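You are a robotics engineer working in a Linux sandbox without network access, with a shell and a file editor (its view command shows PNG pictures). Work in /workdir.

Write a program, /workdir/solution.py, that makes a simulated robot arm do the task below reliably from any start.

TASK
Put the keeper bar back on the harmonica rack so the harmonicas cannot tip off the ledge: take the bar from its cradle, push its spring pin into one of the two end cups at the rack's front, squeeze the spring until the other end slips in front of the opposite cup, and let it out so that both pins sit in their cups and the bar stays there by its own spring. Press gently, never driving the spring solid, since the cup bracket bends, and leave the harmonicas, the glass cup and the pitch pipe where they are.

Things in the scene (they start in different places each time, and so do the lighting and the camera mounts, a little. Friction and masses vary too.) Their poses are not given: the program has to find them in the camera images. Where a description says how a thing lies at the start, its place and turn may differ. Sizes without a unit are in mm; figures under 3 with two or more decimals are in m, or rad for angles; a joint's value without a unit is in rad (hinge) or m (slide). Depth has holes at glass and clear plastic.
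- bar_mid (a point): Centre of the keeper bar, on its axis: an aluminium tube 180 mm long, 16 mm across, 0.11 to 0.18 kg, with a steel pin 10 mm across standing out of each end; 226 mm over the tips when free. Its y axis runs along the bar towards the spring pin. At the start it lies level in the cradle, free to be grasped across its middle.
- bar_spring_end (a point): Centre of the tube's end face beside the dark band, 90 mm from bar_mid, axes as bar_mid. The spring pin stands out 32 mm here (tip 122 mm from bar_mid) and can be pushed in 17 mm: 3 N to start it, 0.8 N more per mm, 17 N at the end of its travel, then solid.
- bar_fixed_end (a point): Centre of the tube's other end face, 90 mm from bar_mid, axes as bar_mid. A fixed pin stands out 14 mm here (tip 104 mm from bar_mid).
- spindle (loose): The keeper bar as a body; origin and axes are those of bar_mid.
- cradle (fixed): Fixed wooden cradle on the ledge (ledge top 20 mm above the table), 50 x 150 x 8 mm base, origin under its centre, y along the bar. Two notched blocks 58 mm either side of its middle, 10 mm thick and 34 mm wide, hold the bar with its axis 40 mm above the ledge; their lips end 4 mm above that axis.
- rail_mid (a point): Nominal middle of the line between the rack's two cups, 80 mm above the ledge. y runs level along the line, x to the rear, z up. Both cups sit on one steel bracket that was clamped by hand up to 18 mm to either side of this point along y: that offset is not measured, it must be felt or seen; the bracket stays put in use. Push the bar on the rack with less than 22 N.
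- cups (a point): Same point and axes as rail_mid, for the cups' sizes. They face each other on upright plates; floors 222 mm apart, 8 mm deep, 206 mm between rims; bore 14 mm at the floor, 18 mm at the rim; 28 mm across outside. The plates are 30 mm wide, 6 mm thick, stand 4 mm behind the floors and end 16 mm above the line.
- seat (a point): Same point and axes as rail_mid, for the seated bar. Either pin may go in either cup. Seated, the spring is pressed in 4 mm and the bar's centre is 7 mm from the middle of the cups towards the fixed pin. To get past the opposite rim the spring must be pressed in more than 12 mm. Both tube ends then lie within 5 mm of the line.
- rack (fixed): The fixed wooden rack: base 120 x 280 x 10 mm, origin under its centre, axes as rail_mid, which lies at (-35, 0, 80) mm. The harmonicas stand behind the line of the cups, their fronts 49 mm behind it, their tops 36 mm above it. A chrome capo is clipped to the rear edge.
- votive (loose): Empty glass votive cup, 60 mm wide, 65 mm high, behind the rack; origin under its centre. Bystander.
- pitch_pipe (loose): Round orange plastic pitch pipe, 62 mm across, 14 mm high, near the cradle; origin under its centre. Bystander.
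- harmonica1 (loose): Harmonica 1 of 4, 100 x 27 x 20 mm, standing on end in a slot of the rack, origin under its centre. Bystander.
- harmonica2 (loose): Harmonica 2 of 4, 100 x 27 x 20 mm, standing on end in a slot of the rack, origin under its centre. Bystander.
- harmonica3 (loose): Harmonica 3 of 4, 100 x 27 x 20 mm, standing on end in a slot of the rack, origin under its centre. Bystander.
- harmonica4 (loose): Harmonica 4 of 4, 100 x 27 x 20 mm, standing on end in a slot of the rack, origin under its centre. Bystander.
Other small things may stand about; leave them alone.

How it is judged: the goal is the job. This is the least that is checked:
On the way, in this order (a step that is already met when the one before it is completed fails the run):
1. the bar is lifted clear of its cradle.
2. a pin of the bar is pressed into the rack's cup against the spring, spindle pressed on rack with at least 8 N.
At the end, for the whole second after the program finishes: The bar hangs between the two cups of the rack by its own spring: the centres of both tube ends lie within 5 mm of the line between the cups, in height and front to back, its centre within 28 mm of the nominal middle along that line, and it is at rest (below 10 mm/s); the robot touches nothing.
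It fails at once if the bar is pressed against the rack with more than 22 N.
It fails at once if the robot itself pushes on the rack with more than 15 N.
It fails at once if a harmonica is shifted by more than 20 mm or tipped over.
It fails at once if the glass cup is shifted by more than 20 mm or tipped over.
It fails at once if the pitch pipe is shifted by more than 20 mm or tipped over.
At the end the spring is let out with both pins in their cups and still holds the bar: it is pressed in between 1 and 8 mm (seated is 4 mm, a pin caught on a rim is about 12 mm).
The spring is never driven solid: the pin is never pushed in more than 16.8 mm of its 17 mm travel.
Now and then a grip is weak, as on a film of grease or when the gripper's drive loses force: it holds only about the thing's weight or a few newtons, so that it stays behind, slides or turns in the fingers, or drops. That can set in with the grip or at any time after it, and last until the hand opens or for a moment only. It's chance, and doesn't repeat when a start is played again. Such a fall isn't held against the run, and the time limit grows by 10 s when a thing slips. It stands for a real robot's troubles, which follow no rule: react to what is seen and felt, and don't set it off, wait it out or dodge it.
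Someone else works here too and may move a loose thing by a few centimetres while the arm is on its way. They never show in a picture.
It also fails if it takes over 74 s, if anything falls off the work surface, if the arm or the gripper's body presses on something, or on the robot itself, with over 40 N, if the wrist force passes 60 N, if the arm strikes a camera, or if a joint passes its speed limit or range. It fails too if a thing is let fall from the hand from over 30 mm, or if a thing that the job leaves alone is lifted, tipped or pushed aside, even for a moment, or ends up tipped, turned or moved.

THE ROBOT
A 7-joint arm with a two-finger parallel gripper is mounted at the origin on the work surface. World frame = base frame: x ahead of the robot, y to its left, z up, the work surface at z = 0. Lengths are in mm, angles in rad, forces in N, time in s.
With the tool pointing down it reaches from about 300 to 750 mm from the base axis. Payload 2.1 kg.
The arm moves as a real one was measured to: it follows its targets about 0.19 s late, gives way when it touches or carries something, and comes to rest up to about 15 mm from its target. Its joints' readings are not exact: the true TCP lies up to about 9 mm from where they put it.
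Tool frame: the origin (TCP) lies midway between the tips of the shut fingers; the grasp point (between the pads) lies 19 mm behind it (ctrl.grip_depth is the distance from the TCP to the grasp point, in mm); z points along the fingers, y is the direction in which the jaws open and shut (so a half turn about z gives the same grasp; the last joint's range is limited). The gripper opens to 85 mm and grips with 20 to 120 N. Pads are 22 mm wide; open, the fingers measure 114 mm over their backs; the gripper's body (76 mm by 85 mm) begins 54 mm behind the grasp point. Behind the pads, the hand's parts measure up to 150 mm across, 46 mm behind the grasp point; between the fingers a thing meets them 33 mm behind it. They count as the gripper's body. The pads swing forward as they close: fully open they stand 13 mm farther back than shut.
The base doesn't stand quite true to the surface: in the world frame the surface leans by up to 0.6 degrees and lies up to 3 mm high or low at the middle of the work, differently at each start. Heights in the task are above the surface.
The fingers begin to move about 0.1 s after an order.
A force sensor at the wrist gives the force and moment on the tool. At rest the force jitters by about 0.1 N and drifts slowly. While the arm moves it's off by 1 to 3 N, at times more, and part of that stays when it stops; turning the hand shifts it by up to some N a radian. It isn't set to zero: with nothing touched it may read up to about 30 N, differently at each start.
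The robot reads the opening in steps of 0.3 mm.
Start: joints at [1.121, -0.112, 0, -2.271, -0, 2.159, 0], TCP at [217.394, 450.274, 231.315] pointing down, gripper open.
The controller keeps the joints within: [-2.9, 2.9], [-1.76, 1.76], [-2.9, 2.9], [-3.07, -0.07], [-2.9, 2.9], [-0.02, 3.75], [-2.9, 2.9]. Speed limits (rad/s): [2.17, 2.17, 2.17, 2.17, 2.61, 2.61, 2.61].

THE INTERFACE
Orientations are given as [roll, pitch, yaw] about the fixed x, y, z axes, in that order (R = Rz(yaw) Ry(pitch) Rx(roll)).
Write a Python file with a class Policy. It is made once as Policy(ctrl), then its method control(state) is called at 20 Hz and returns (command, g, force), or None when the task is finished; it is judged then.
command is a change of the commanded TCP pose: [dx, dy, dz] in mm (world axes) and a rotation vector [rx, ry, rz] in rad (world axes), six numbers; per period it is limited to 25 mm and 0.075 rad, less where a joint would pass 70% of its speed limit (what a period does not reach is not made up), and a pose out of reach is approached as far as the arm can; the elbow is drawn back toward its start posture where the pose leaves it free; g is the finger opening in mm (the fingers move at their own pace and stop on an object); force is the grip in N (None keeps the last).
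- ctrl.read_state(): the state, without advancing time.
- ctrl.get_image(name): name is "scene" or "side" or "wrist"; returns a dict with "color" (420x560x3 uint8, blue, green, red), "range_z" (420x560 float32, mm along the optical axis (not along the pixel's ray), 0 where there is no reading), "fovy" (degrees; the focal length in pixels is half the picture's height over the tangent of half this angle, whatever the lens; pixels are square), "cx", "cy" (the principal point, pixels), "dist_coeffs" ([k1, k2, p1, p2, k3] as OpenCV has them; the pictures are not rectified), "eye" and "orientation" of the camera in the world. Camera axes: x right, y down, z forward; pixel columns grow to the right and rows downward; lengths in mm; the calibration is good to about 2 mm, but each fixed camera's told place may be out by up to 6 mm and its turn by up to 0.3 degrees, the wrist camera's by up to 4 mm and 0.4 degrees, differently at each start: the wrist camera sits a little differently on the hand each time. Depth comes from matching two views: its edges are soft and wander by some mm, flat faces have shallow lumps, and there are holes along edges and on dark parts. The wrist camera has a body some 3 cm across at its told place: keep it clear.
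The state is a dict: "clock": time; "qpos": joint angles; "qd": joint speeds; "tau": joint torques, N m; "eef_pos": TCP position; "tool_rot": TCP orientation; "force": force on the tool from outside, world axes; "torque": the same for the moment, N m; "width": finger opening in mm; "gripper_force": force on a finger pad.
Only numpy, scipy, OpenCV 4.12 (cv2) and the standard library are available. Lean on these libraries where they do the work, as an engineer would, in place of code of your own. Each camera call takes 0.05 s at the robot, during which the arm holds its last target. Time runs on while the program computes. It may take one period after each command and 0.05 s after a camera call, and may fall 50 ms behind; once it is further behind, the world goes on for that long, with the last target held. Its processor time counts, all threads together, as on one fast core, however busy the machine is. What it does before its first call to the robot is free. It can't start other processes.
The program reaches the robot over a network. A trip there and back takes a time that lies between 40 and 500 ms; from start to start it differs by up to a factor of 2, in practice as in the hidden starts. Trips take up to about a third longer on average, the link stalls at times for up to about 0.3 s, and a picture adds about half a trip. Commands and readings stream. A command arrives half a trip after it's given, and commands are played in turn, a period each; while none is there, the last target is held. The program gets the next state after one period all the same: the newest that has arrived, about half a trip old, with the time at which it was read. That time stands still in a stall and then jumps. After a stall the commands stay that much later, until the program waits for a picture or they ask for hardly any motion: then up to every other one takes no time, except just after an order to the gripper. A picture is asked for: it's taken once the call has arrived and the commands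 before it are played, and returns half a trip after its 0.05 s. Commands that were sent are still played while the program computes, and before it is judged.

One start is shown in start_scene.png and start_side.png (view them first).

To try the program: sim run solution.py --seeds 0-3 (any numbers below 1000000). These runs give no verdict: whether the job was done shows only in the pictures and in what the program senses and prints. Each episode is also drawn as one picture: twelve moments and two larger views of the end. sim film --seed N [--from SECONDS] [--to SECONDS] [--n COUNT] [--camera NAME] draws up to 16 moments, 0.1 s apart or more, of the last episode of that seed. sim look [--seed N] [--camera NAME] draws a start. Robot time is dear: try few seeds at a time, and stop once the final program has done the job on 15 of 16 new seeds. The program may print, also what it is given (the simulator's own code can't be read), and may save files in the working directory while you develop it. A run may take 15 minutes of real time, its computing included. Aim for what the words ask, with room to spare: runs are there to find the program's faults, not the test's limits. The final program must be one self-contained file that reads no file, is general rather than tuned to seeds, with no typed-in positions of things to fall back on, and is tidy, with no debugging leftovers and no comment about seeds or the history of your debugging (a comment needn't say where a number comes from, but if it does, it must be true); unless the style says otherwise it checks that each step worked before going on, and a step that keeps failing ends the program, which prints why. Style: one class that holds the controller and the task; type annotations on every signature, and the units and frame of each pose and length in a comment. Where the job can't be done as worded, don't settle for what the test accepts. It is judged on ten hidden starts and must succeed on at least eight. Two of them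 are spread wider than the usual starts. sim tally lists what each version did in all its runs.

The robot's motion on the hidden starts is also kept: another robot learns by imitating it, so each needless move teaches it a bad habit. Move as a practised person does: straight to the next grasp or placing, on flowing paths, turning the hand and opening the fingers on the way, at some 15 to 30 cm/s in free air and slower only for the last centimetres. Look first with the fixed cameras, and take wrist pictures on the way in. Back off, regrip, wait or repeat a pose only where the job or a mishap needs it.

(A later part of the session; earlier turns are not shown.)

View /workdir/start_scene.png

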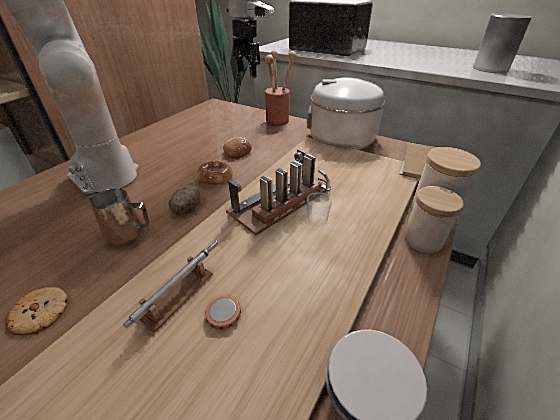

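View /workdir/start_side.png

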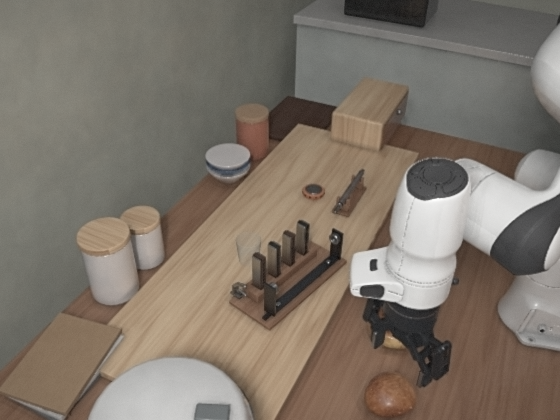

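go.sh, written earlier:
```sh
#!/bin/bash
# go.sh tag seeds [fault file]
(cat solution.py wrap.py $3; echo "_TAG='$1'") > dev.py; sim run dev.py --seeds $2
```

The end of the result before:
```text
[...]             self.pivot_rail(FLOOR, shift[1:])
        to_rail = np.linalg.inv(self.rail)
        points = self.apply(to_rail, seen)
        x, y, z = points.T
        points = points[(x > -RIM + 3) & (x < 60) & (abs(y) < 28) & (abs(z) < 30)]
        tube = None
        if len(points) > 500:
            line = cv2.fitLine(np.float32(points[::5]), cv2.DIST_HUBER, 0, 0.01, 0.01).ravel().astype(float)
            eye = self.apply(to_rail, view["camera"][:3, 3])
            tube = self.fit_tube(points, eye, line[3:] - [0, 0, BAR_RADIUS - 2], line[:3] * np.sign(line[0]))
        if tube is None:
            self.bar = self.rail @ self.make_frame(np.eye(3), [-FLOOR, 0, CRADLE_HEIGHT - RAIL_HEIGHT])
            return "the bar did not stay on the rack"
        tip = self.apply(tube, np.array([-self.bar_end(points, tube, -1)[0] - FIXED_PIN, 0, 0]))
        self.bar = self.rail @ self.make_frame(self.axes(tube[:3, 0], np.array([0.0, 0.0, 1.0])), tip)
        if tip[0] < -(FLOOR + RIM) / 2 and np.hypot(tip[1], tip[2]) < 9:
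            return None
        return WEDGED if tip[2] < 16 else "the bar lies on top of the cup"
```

```bash
cd /workdir && python3 -m py_compile solution.py && cat -n solution.py | sed -n 1,460p
```

```bash
cd /workdir && cat -n solution.py | sed -n 461,900p
```

```bash
cd /workdir && cat go.sh fn.sh wrap.py sm.py; ls
```

```text
     1	"""Take the keeper bar from its cradle and spring it into the two cups of the harmonica rack.
     2	
     3	Lengths are in mm, angles in rad, forces in N and times in s unless a comment says otherwise.
     4	  world  the robot's base frame, as the joint readings have it.
     5	  tool   origin at the TCP, z along the fingers. The bar is held along x with its spring pin
     6	         towards +x, so that the wrist camera sees the fixed pin and the cup that it goes into.
     7	  bar    origin at the fixed pin's tip, x towards the spring pin.
     8	  rail   origin midway between the cups, x towards the spring pin's cup, z up.
     9	  pose   [x, y, z, roll, pitch, yaw] of the tool in the world; zero roll and pitch point down.
    10	  frame  4x4 matrix that takes points of the named frame into the world.
    11	"""
    12	from collections import deque
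    13	from typing import Any, Callable, Generator, Optional, Sequence
    14	
    15	import cv2
    16	import numpy as np
    17	from scipy.optimize import minimize_scalar
    18	from scipy.spatial import KDTree
    19	from scipy.spatial.transform import Rotation
    20	
    21	Array = np.ndarray
    22	Command = tuple[Array, float, float]
    23	Step = Generator[Command, None, Optional[str]]  # returns what went wrong, or None
    24	Stage = Callable[[], Step]
    25	Watch = Callable[[], Optional[str]]
    26	View = dict[str, Any]
    27	
    28	# The bar (mm).
    29	BAR_LENGTH = 226.0      # tip to tip, spring free
    30	BAR_RADIUS = 8.0
    31	FIXED_PIN = 14.0
    32	SPRING_PRELOAD = 3.0    # N
    33	SPRING_RATE = 0.8       # N/mm
    34	
    35	# The rack and the cradle: distances from the middle of the rail, heights above the ledge (mm).
    36	RIM = 103.0
    37	FLOOR = 111.0
    38	PLATE_BACK = 121.0
    39	PLATE_TOP = 16.0        # above the rail
    40	RAIL_HEIGHT = 80.0
    41	ROW_BEHIND_RAIL = 62.5  # to the middle of the harmonicas
    42	CRADLE_HEIGHT = 40.0
    43	LEDGE_HEIGHT = 20.0     # above the table
    44	SEATED = 4.0            # spring travel with both pins on their floors
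    45	
    46	# The way the job is done (mm, rad, N).
    47	SQUEEZE = 13.6          # spring travel for the swing: over 12 clears the rim, 17 is solid
    48	TILT = np.radians(8.0)  # keeps the fixed end above its cup while the spring pin goes in
    49	RESTING_TILT = np.radians(5.6)  # spring pin in its cup, fixed pin lying on top of the other
    50	GRIP_FROM_TIP = 112.0   # from the fixed tip to about where the bar balances
    51	VIEW_FROM_TIP = 100.0   # TCP from the fixed tip for pictures that must show that end and its cup
    52	GRIP_DEPTH = 13.0       # bar axis behind the TCP
    53	GRIP_FORCE = 80.0
    54	OPEN_WIDE = 50.0
    55	OPEN_NARROW = 28.0      # keeps the finger links clear of the harmonicas
    56	OPEN_LOOSE = 22.0       # frees the bar but keeps it from rolling away
    57	LOOK_HEIGHT = 115.0     # TCP above the grasp when a bar is to be seen whole
    58	CARRY_Z = 162.0         # world height of the TCP that takes hand and bar over the rack
    59	SPEED = 240.0           # mm/s, sets the time of a free move
    60	TURN_RATE = 0.6         # rad/s, mean over a free turn
    61	NUDGES = [(0, 4), (4, -4), (-8, 0), (4, -4), (0, 4)]    # steps in rail y and z round a missed bore
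    62	MISHAPS = 6             # the job is given up at this many
    63	
    64	DROPPED = "the bar is no longer in the fingers"
    65	WEAK = "the grip has gone weak"
    66	SLIPPED = "the bar slipped in the fingers"
    67	BUMPED = "the hand or the bar met something"
    68	MISSED = "the spring pin missed its bore"
    69	WEDGED = "the bar was left wedged against a rim"
    70	JAMMED = "the spring does not reach its working travel"
    71	NO_BAR = "the bar is nowhere to be seen"
    72	NO_ROOM = "there is no room for the fingers beside the bar"
    73	
    74	# The arm: modified Denavit-Hartenberg rows (a mm, d mm, alpha rad) and its servo.
    75	LINKS = [(0, 333, 0), (0, 0, -np.pi / 2), (0, 316, np.pi / 2), (82.5, 0, np.pi / 2),
    76	         (-82.5, 384, -np.pi / 2), (0, 0, np.pi / 2), (88, 0, np.pi / 2)]
    77	FLANGE = 107.0                                                  # mm along the last axis
    78	REACH = 800.0                                                   # mm, searched round the base
    79	JOINT_STIFFNESS = np.diag([40.0, 30, 50, 25, 35, 25, 10])       # N m/rad
    80	JOINT_DAMPING = np.diag([4.0, 6, 5, 5, 3, 2, 1])                # N m s/rad
    81	FLANGE_STIFFNESS = np.diag([400.0, 400, 400, 15, 15, 15])       # N/m, N m/rad
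    82	FLANGE_DAMPING = np.diag([37.0, 37, 37, 2, 2, 2])               # N s/m, N m s/rad
    83	FRICTION = np.array([0.85, 1.0, 0.6, 0.65, 0.75, 0.59, 0.28])   # N m made up for at each joint
    84	ELBOW_RETURN = 0.9      # 1/s, about the rate at which the controller draws the third joint back to zero
    85	HAND_SAG = 2.5          # N of the hand's weight that the servo does not carry
    86	BAR_WEIGHT = 1.4        # N
    87	PERIOD = 0.05
    88	LAG = 0.28              # s from a reference pose to its reading
    89	DOWN = np.diag([1.0, -1.0, -1.0])               # tool axes at zero roll, pitch and yaw
    90	HALF_TURN = np.diag([-1.0, -1.0, 1.0, 1.0])     # about a frame's z axis
    91	
    92	
    93	class Policy:
    94	    """Runs the job as one generator that yields a command each control period."""
    95	
    96	    def __init__(self, ctrl: Any) -> None:
    97	        self.ctrl = ctrl
    98	        self.steps = self.job()
    99	        self.state: dict[str, Any] = {}
   100	        self.rays: dict[str, Array] = {}        # per camera and pixel: (x/z, y/z, 1), camera axes
   101	        self.mount = np.eye(4)                  # wrist camera in the tool frame, mm
   102	        self.jaw_middle = 0.0                   # tool y at which that camera sees the jaws meet, mm
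   103	
   104	        self.pose = np.zeros(6)                 # reference pose, mm and rad, world
   105	        self.sent = np.eye(4)                   # commanded tool frame, mm, world
   106	        self.history: deque[Array] = deque(maxlen=30)   # rows of [clock, reference pose]
   107	        self.twist = np.zeros(6)                # reference velocity, m/s and rad/s, world
   108	        self.friction = np.zeros(7)             # N m
   109	        self.trim = np.zeros(7)                 # N m, integral term
   110	        self.opening = OPEN_WIDE                # mm
   111	        self.forces: deque[Array] = deque(maxlen=5)     # latest wrist readings, N, world
   112	        self.tare = np.zeros(3)                 # wrist reading with nothing touched, N, world
   113	
   114	        self.rack = np.eye(4)                   # middle of the harmonica row on the ledge, y to the rear
   115	        self.rail = np.eye(4)                   # rail frame, mm, world
   116	        self.cradle = np.eye(4)                 # bar frame of the bar at rest in its cradle, mm, world
   117	        self.bar = np.eye(4)                    # bar frame where the free bar is thought to lie, mm, world
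   118	        self.tip = np.zeros(3)                  # fixed tip of the held bar, mm, tool
   119	        self.axis = np.array([1.0, 0.0, 0.0])   # held bar, towards the spring pin, tool
   120	        self.holding = False
   121	        self.in_cradle = True
   122	        self.pressing = 0.0                     # share of the spring's force that the arm leans against
   123	        self.push_limit = 0.0                   # N, keeps that lean just ahead of the force felt so far
   124	        self.mismatch: deque[float] = deque(maxlen=12)  # felt minus geometric spring travel, mm
   125	        self.nudges = iter(NUDGES)
   126	        self.random = np.random.default_rng(0)
   127	
   128	    def control(self, state: dict[str, Any]) -> Optional[Command]:
   129	        self.state = state
   130	        self.forces.append(np.asarray(state["force"], float))
   131	        try:
   132	            return next(self.steps)
   133	        except StopIteration as end:
   134	            print(f"Stopped: {end.value}." if end.value else "The bar is seated in both cups.")
   135	            return None
   136	
   137	    # ---------------------------------------------------------------- the job
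   138	
   139	    def job(self) -> Step:
   140	        self.sent = self.tool_frame()
   141	        self.pose = self.to_pose(self.sent)
   142	        self.measure_hand()
   143	        problem = self.survey()
   144	        if problem:
   145	            return problem
   146	        stages = [self.pick_up, self.carry_to_rack, self.lower_to_cup, self.squeeze,
   147	                  self.swing_down, self.let_out, self.let_go]
   148	        first: Stage = self.pick_up
   149	        for mishap in range(1, MISHAPS + 1):
   150	            for stage in stages[stages.index(first):]:
   151	                problem = yield from stage()
   152	                if problem:
   153	                    break
   154	            if problem in (None, NO_BAR, NO_ROOM) or mishap == MISHAPS:
   155	                break
   156	            print(f"{self.state['clock']:.1f} s: {problem}; recovering.")
   157	            first = yield from self.recover(stage, problem)
   158	        yield from self.ease_off()
   159	        return problem
   160	
   161	    def pick_up(self) -> Step:
   162	        """Look at the bar from above, come down on it and grip it."""
   163	        self.opening = OPEN_WIDE
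   164	        view = yield from self.seek_bar()
   165	        if view is None:
   166	            return NO_BAR
   167	        if self.in_cradle and abs(self.bar[2, 3] - self.cradle[2, 3]) < 12:
   168	            self.cradle = self.bar
   169	        self.in_cradle = False
   170	        if not self.choose_grip(view):
   171	            return NO_ROOM
   172	        return (yield from self.grasp())
   173	
   174	    def seek_bar(self) -> Generator[Command, None, Optional[View]]:
   175	        """Bring the camera over the bar, searching from higher up if it is not where it was expected."""
   176	        places = [self.bar, self.rail @ self.make_frame(np.eye(3), [-FLOOR, 0, -RAIL_HEIGHT]), self.cradle]
   177	        goal = self.over(self.bar, LOOK_HEIGHT)
   178	        for _ in range(7):
   179	            yield from self.go_over(goal)
   180	            view = self.look("wrist")
   181	            bar, whole = self.find_bar(view)
   182	            if bar is not None:
   183	                goal = self.over(bar, LOOK_HEIGHT)
   184	                if whole and abs(goal[5] - self.pose[5]) < 0.5 and np.linalg.norm(goal[:3] - self.pose[:3]) < 70:
   185	                    self.bar = bar
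   186	                    return view
   187	            elif places:
   188	                goal = self.over(places.pop(0), 2.2 * LOOK_HEIGHT)
   189	            else:
   190	                break
   191	        return None
   192	
   193	    def grasp(self) -> Step:
   194	        """Come down on the measured bar and close the fingers on it."""
   195	        goal = self.holding_pose(self.bar)
   196	        self.tare = np.mean(self.forces, axis=0)
   197	        problem = yield from self.glide([goal + [0, 0, 30, 0, 0, 0], goal], [0.9, 0.8], 0.7, self.bumped)
   198	        if problem and self.state["eef_pos"][2] > goal[2] + 5:
   199	            return problem
   200	        yield from self.settle(4.0, 0.4)
   201	        problem = (yield from self.grip()) or self.measure_grip(self.look("wrist"), 8.0)
   202	        yield self.follow(self.pose)
   203	        return problem or self.lost()
   204	
   205	    def grip(self) -> Step:
   206	        self.opening = 0.0
   207	        for _ in range(25):
   208	            yield self.follow(self.pose)
   209	            if self.state["width"] < 2 * BAR_RADIUS + 2 and self.state["gripper_force"] > 0.7 * GRIP_FORCE:
   210	                break
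   211	        self.holding = True
   212	        return self.lost()
   213	
   214	    def release(self, opening: float) -> Step:
   215	        """Open the fingers to `opening` (mm) and wait until they are off the bar."""
   216	        self.opening, self.holding = opening, False
   217	        for _ in range(20):
   218	            yield self.follow(self.pose)
   219	            if self.state["width"] > min(opening, OPEN_NARROW) - 2:
   220	                break
   221	        return None
   222	
   223	    def carry_to_rack(self) -> Step:
   224	        """Lift the bar, bring it over the rack and measure the bar and the cups from there."""
   225	        if self.rail[:3, 0] @ self.tool_frame()[:3, 0] < 0:
   226	            self.rail = self.rail @ HALF_TURN
   227	        if self.pin_in_cup():
   228	            yield from self.draw_out()
   229	        front = -np.sign(self.rail[:3, 1] @ self.rack[:3, 1])
   230	        hover = self.bar_pose([RIM - 7, 52 * front, 55], TILT)  # before the rack: the bar must not hide the cup
   231	        hover[:3] += self.rail[:3, 0] * min(0.0, VIEW_FROM_TIP + self.tip[0])   # nor may it leave the picture
   232	        problem = yield from self.go_over(hover, self.lost)
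   233	        if problem:
   234	            return problem
   235	        view = self.look("wrist")
   236	        return self.measure_grip(view, 20.0) or self.badly_held() or self.measure_rail(view)
   237	
   238	    def lower_to_cup(self) -> Step:
   239	        """Lower the tilted bar until its spring pin stands just before the cup's mouth."""
   240	        self.tare = np.mean(self.forces, axis=0)
   241	        path = [self.bar_pose(tip, TILT) for tip in ([RIM - 7, 0, 24], [RIM - 7, 0, 0], [RIM - 2, 0, 0])]
   242	        return (yield from self.glide(path, [0.95, 0.75, 0.55], 0.65, self.bumped))
   243	
   244	    def squeeze(self) -> Step:
   245	        """Slide the spring pin into its cup and press it in; the force then tells the true travel."""
   246	        yield from self.settle(2.0, 1.5)
   247	        self.tare = np.mean(list(self.forces)[-3:], axis=0)
   248	        self.pressing, self.push_limit = 1.0, 0.0
   249	        self.mismatch.clear()
   250	        problem = yield from self.glide([self.squeezed_pose(SQUEEZE - 2.0, TILT)], [1.6], watch=self.off_spring)
   251	        if problem:
   252	            return problem
   253	        if len(self.mismatch) < 3:
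   254	            return SLIPPED
   255	        self.tip = self.tip + self.axis * np.median(self.mismatch)
   256	        return None
   257	
   258	    def swing_down(self) -> Step:
   259	        """With the spring held in, pivot about its pin until the fixed pin faces the other cup."""
   260	        tilt = self.tilt()
   261	        path = [self.squeezed_pose(SQUEEZE, tilt), self.squeezed_pose(SQUEEZE, 0.0)]
   262	        problem = yield from self.glide(path, [0.9, 1.8], 0.9, self.off_spring)
   263	        if problem:
   264	            return problem
   265	        yield from self.settle(2.0, 1.2)
   266	        return self.off_spring() or (JAMMED if self.tilt() > 0.025 else None)
   267	
   268	    def let_out(self) -> Step:
   269	        """Let the spring push the fixed pin home."""
   270	        problem = yield from self.glide([self.squeezed_pose(SEATED, 0.0)], [1.0], watch=self.dropped)
   271	        return problem or (yield from self.lean(0.0))
   272	
   273	    def let_go(self) -> Step:
   274	        """Open, rise clear, and see that the bar hangs in the cups by itself."""
   275	        yield from self.release(OPEN_NARROW)
   276	        yield from self.glide([self.over(self.rail @ self.make_frame(np.eye(3), [-FLOOR, 0, 0]), 70.0)], [1.0])
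   277	        return self.check_seat(self.look("wrist"))
   278	
   279	    # ---------------------------------------------------------------- mishaps
   280	
   281	    def recover(self, stage: Stage, problem: str) -> Generator[Command, None, Stage]:
   282	        """Get back to a known state after `problem` in `stage`; the result is the stage to go on with."""
   283	        if problem == DROPPED:
   284	            self.holding, self.pressing = False, 0.0
   285	            self.bar = self.tool_frame() @ self.make_frame(self.axes(self.axis, DOWN[2]), self.tip)
   286	            self.bar[2, 3] = self.cradle[2, 3]
   287	            yield from self.release(OPEN_NARROW)
   288	            return self.pick_up
   289	        if problem == MISSED:
   290	            self.pressing = 0.0
   291	            self.pivot_rail(-FLOOR, next(self.nudges, (0, 0)))
   292	            yield from self.glide([self.bar_pose([RIM - 3, 0, 0], TILT)], [0.7])
   293	            return self.squeeze
   294	        if problem == WEDGED:
   295	            return (yield from self.regrip_wedged())
   296	        if stage in (self.squeeze, self.swing_down):
   297	            return (yield from self.regrip_on_rack())
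   298	        if stage in (self.pick_up, self.let_go):
   299	            yield from self.release(OPEN_NARROW)
   300	            return self.pick_up
   301	        yield from self.settle(0.0, 0.2)
   302	        if problem == SLIPPED or self.lost():
   303	            return (yield from self.put_back())
   304	        return self.carry_to_rack
   305	
   306	    def put_back(self) -> Generator[Command, None, Stage]:
   307	        """Lay a badly held bar back in its cradle, to be gripped afresh."""
   308	        goal = self.holding_pose(self.cradle) + [0, 0, 1.5, 0, 0, 0]
   309	        if np.linalg.norm(goal[:2] - self.pose[:2]) > 15 or abs(goal[5] - self.pose[5]) > 0.2 or self.pose[2] > goal[2] + 60:
   310	            if (yield from self.go_over(goal + [0, 0, 50, 0, 0, 0], self.dropped)):
   311	                return (yield from self.recover(self.carry_to_rack, DROPPED))
   312	            self.measure_grip(self.look("wrist"), 0.0)
   313	            goal = self.holding_pose(self.cradle) + [0, 0, 1.5, 0, 0, 0]
   314	        self.tare = np.mean(self.forces, axis=0)
   315	        yield from self.glide([np.r_[goal[:2], (goal[2] + self.pose[2]) / 2, goal[3:]], goal], [0.7, 0.8], 0.6,
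   316	                              lambda: self.bumped(False))
   317	        yield from self.settle(2.0, 0.6)
   318	        yield from self.release(OPEN_WIDE)
   319	        self.bar = self.cradle
   320	        return self.pick_up
   321	
   322	    def regrip_on_rack(self) -> Generator[Command, None, Stage]:
   323	        """Renew the grip on a bar that has slid back from its spring, while the rack bears it."""
   324	        for _ in range(10):     # let the hand come to rest: drawing it back would pull the pin out
   325	            self.history.clear()
   326	            yield np.zeros(6), self.opening, GRIP_FORCE
   327	        self.pose, self.twist = self.to_pose(self.tool_frame()), np.zeros(6)
   328	        if self.dropped():
   329	            return (yield from self.recover(self.squeeze, DROPPED))
   330	        self.measure_grip(self.look("wrist"), 0.0)
   331	        felt = max(self.felt_travel(), 0.0)
   332	        self.tip = self.tip + self.axis * (felt - self.travel(self.tool_frame()))
   333	        if self.apply(np.linalg.inv(self.rail) @ self.tool_frame(), self.tip)[2] < 15:
   334	            yield from self.ease_off()      # between the cups it holds by its own spring
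   335	            return self.let_go
   336	        if not self.pin_in_cup():
   337	            yield from self.ease_off()
   338	            yield from self.draw_out()
   339	            return (yield from self.put_back())
   340	        resting = [FLOOR, 0.0, -2.0]
   341	        yield from self.glide([self.squeezed_pose(0.0, self.tilt()), self.bar_pose(resting, RESTING_TILT)],
   342	                              [0.3 + felt / 15, 0.7], 0.3)
   343	        self.pressing = 0.0
   344	        yield from self.settle(1.5, 0.6)
   345	        yield from self.release(OPEN_LOOSE)
   346	        self.tip, self.axis = np.array([self.tip[0], self.jaw_middle, -GRIP_DEPTH]), np.array([1.0, 0.0, 0.0])
   347	        yield from self.glide([self.bar_pose(resting, RESTING_TILT)], [0.7])
   348	        yield from self.settle(2.0, 0.4)
   349	        if (yield from self.grip()) == DROPPED:
   350	            return (yield from self.recover(self.squeeze, DROPPED))
   351	        self.measure_grip(self.look("wrist"), 0.0)
   352	        yield from self.glide([self.bar_pose([FLOOR - 3, 0, 0], TILT)], [0.7])
   353	        return self.squeeze
   354	
   355	    def draw_out(self) -> Step:
   356	        """Draw the spring pin back out of its cup."""
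   357	        return (yield from self.glide([self.bar_pose([RIM - 7, 0, 0], max(self.tilt(), TILT))], [0.8]))
   358	
   359	    def regrip_wedged(self) -> Generator[Command, None, Stage]:
   360	        """Take hold of a bar that is wedged against a rim and bear its spring again."""
   361	        self.tip, self.axis = np.array([-GRIP_FROM_TIP, self.jaw_middle, -GRIP_DEPTH]), np.array([1.0, 0.0, 0.0])
   362	        if (yield from self.grasp()) in (DROPPED, BUMPED):
   363	            return self.let_go
   364	        wedged = BAR_LENGTH - FLOOR - RIM
   365	        self.tip = self.tip + self.axis * (wedged - self.travel(self.tool_frame()))
   366	        self.pose = self.to_pose(self.tool_frame())
   367	        self.push_limit = np.inf
   368	        yield from self.lean(1.0)
   369	        yield from self.glide([self.squeezed_pose(SQUEEZE, self.tilt())], [0.6])
   370	        return self.swing_down
   371	
   372	    def pivot_rail(self, about: float, shift: Sequence[float]) -> None:
   373	        """Swing the rail about its point at x = `about` so that the other cup moves by `shift` (mm, rail y and z)."""
   374	        turn = self.axes(np.array([-2 * about, *shift]) * -np.sign(about), np.array([0.0, 0.0, 1.0]))
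   375	        self.rail = self.rail @ self.make_frame(turn, [about, 0, 0] - turn[:, 0] * about)
   376	
   377	    def lean(self, share: float) -> Step:
   378	        """Change smoothly to leaning against this share of the spring's force."""
   379	        for self.pressing in np.linspace(self.pressing, share, 9)[1:]:
   380	            yield self.follow(self.pose)
   381	        return None
   382	
   383	    def ease_off(self) -> Step:
   384	        """Give way to the spring if the arm is pressing on it."""
   385	        if self.pressing:
   386	            back = self.tool_frame()[:3, :3] @ self.axis * max(self.travel(self.to_frame(self.pose)), 0.0)
   387	            yield from self.glide([self.pose - np.r_[back, 0, 0, 0]], [0.8])
   388	            self.pressing = 0.0
   389	        return None
   390	
   391	    # ---------------------------------------------------------------- what is felt
   392	
   393	    def dropped(self) -> Optional[str]:
   394	        return DROPPED if self.holding and self.state["width"] < BAR_RADIUS else None
   395	
   396	    def lost(self) -> Optional[str]:
   397	        weak = self.holding and self.state["gripper_force"] < 0.65 * GRIP_FORCE
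   398	        return self.dropped() or (WEAK if weak else None)
   399	
   400	    def badly_held(self) -> Optional[str]:
   401	        """Whether the bar has turned too far, or sunk too near the fingertips, to be pressed on the rack."""
   402	        return SLIPPED if abs(self.axis[2]) > 0.18 or self.grip_root()[2] > -2.0 else None
   403	
   404	    def grip_root(self) -> Array:
   405	        """Point (mm, tool) where the held bar's axis passes between the pads."""
   406	        return self.tip - self.axis * self.tip[0] / self.axis[0]
   407	
   408	    def pin_in_cup(self) -> bool:
   409	        x, y, z = self.apply(np.linalg.inv(self.rail) @ self.tool_frame(), self.tip + BAR_LENGTH * self.axis)
   410	        return RIM - 3 < x < PLATE_BACK + SQUEEZE and np.hypot(y, z) < 8
   411	
   412	    def bumped(self, mind_grip: bool = True) -> Optional[str]:
   413	        hit = min(np.linalg.norm(force - self.tare) for force in list(self.forces)[-2:]) > 6.0
   414	        return BUMPED if hit else self.lost() if mind_grip else None
   415	
   416	    def push(self) -> float:
   417	        """Force (N) with which the bar is pressed along its axis."""
   418	        return (self.tare - self.forces[-1]) @ self.tool_frame()[:3, :3] @ self.axis
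   419	
   420	    def felt_travel(self) -> float:
   421	        """Spring travel (mm) that the force stands for."""
   422	        return (self.push() - SPRING_PRELOAD) / SPRING_RATE
   423	
   424	    def travel(self, tool: Array) -> float:
   425	        """How far (mm) the free spring tip would reach past the cup's floor with the tool at frame `tool`."""
   426	        return self.apply(np.linalg.inv(self.rail) @ tool, self.tip + BAR_LENGTH * self.axis)[0] - FLOOR
   427	
   428	    def tilt(self) -> float:
   429	        """Angle (rad) by which the held bar's fixed end is raised against the rail."""
   430	        return -np.arcsin(self.rail[:3, 2] @ self.tool_frame()[:3, :3] @ self.axis)
   431	
   432	    def off_spring(self) -> Optional[str]:
   433	        """Compare the force with what the spring should give at this depth."""
   434	        felt, travel = self.felt_travel(), self.travel(self.tool_frame())
   435	        self.push_limit = max(self.push_limit, self.push() + 6.0)
   436	        if felt > 1.5:
   437	            self.mismatch.append(felt - travel)
   438	        if travel < 6.0 and len(self.mismatch) >= 2 and min(self.mismatch[-1], self.mismatch[-2]) > 4.5:
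   439	            return MISSED
   440	        if travel > 4.0 and travel - felt > 6.5:
   441	            return SLIPPED
   442	        return JAMMED if felt > 16.8 else self.lost()
   443	
   444	    # ---------------------------------------------------------------- poses
   445	
   446	    @staticmethod
   447	    def apply(frame: Array, points: Array) -> Array:
   448	        return points @ frame[:3, :3].T.astype(points.dtype) + frame[:3, 3].astype(points.dtype)
   449	
   450	    @staticmethod
   451	    def make_frame(rotation: Array, origin: Array) -> Array:
   452	        frame = np.eye(4)
   453	        frame[:3, :3], frame[:3, 3] = rotation, origin
   454	        return frame
   455	
   456	    @staticmethod
   457	    def axes(x: Array, up: Array) -> Array:
   458	        """Rotation with its first column along `x` and its third as near `up` as can be."""
   459	        x = x / np.linalg.norm(x)
   460	        y = np.cross(up, x)
```

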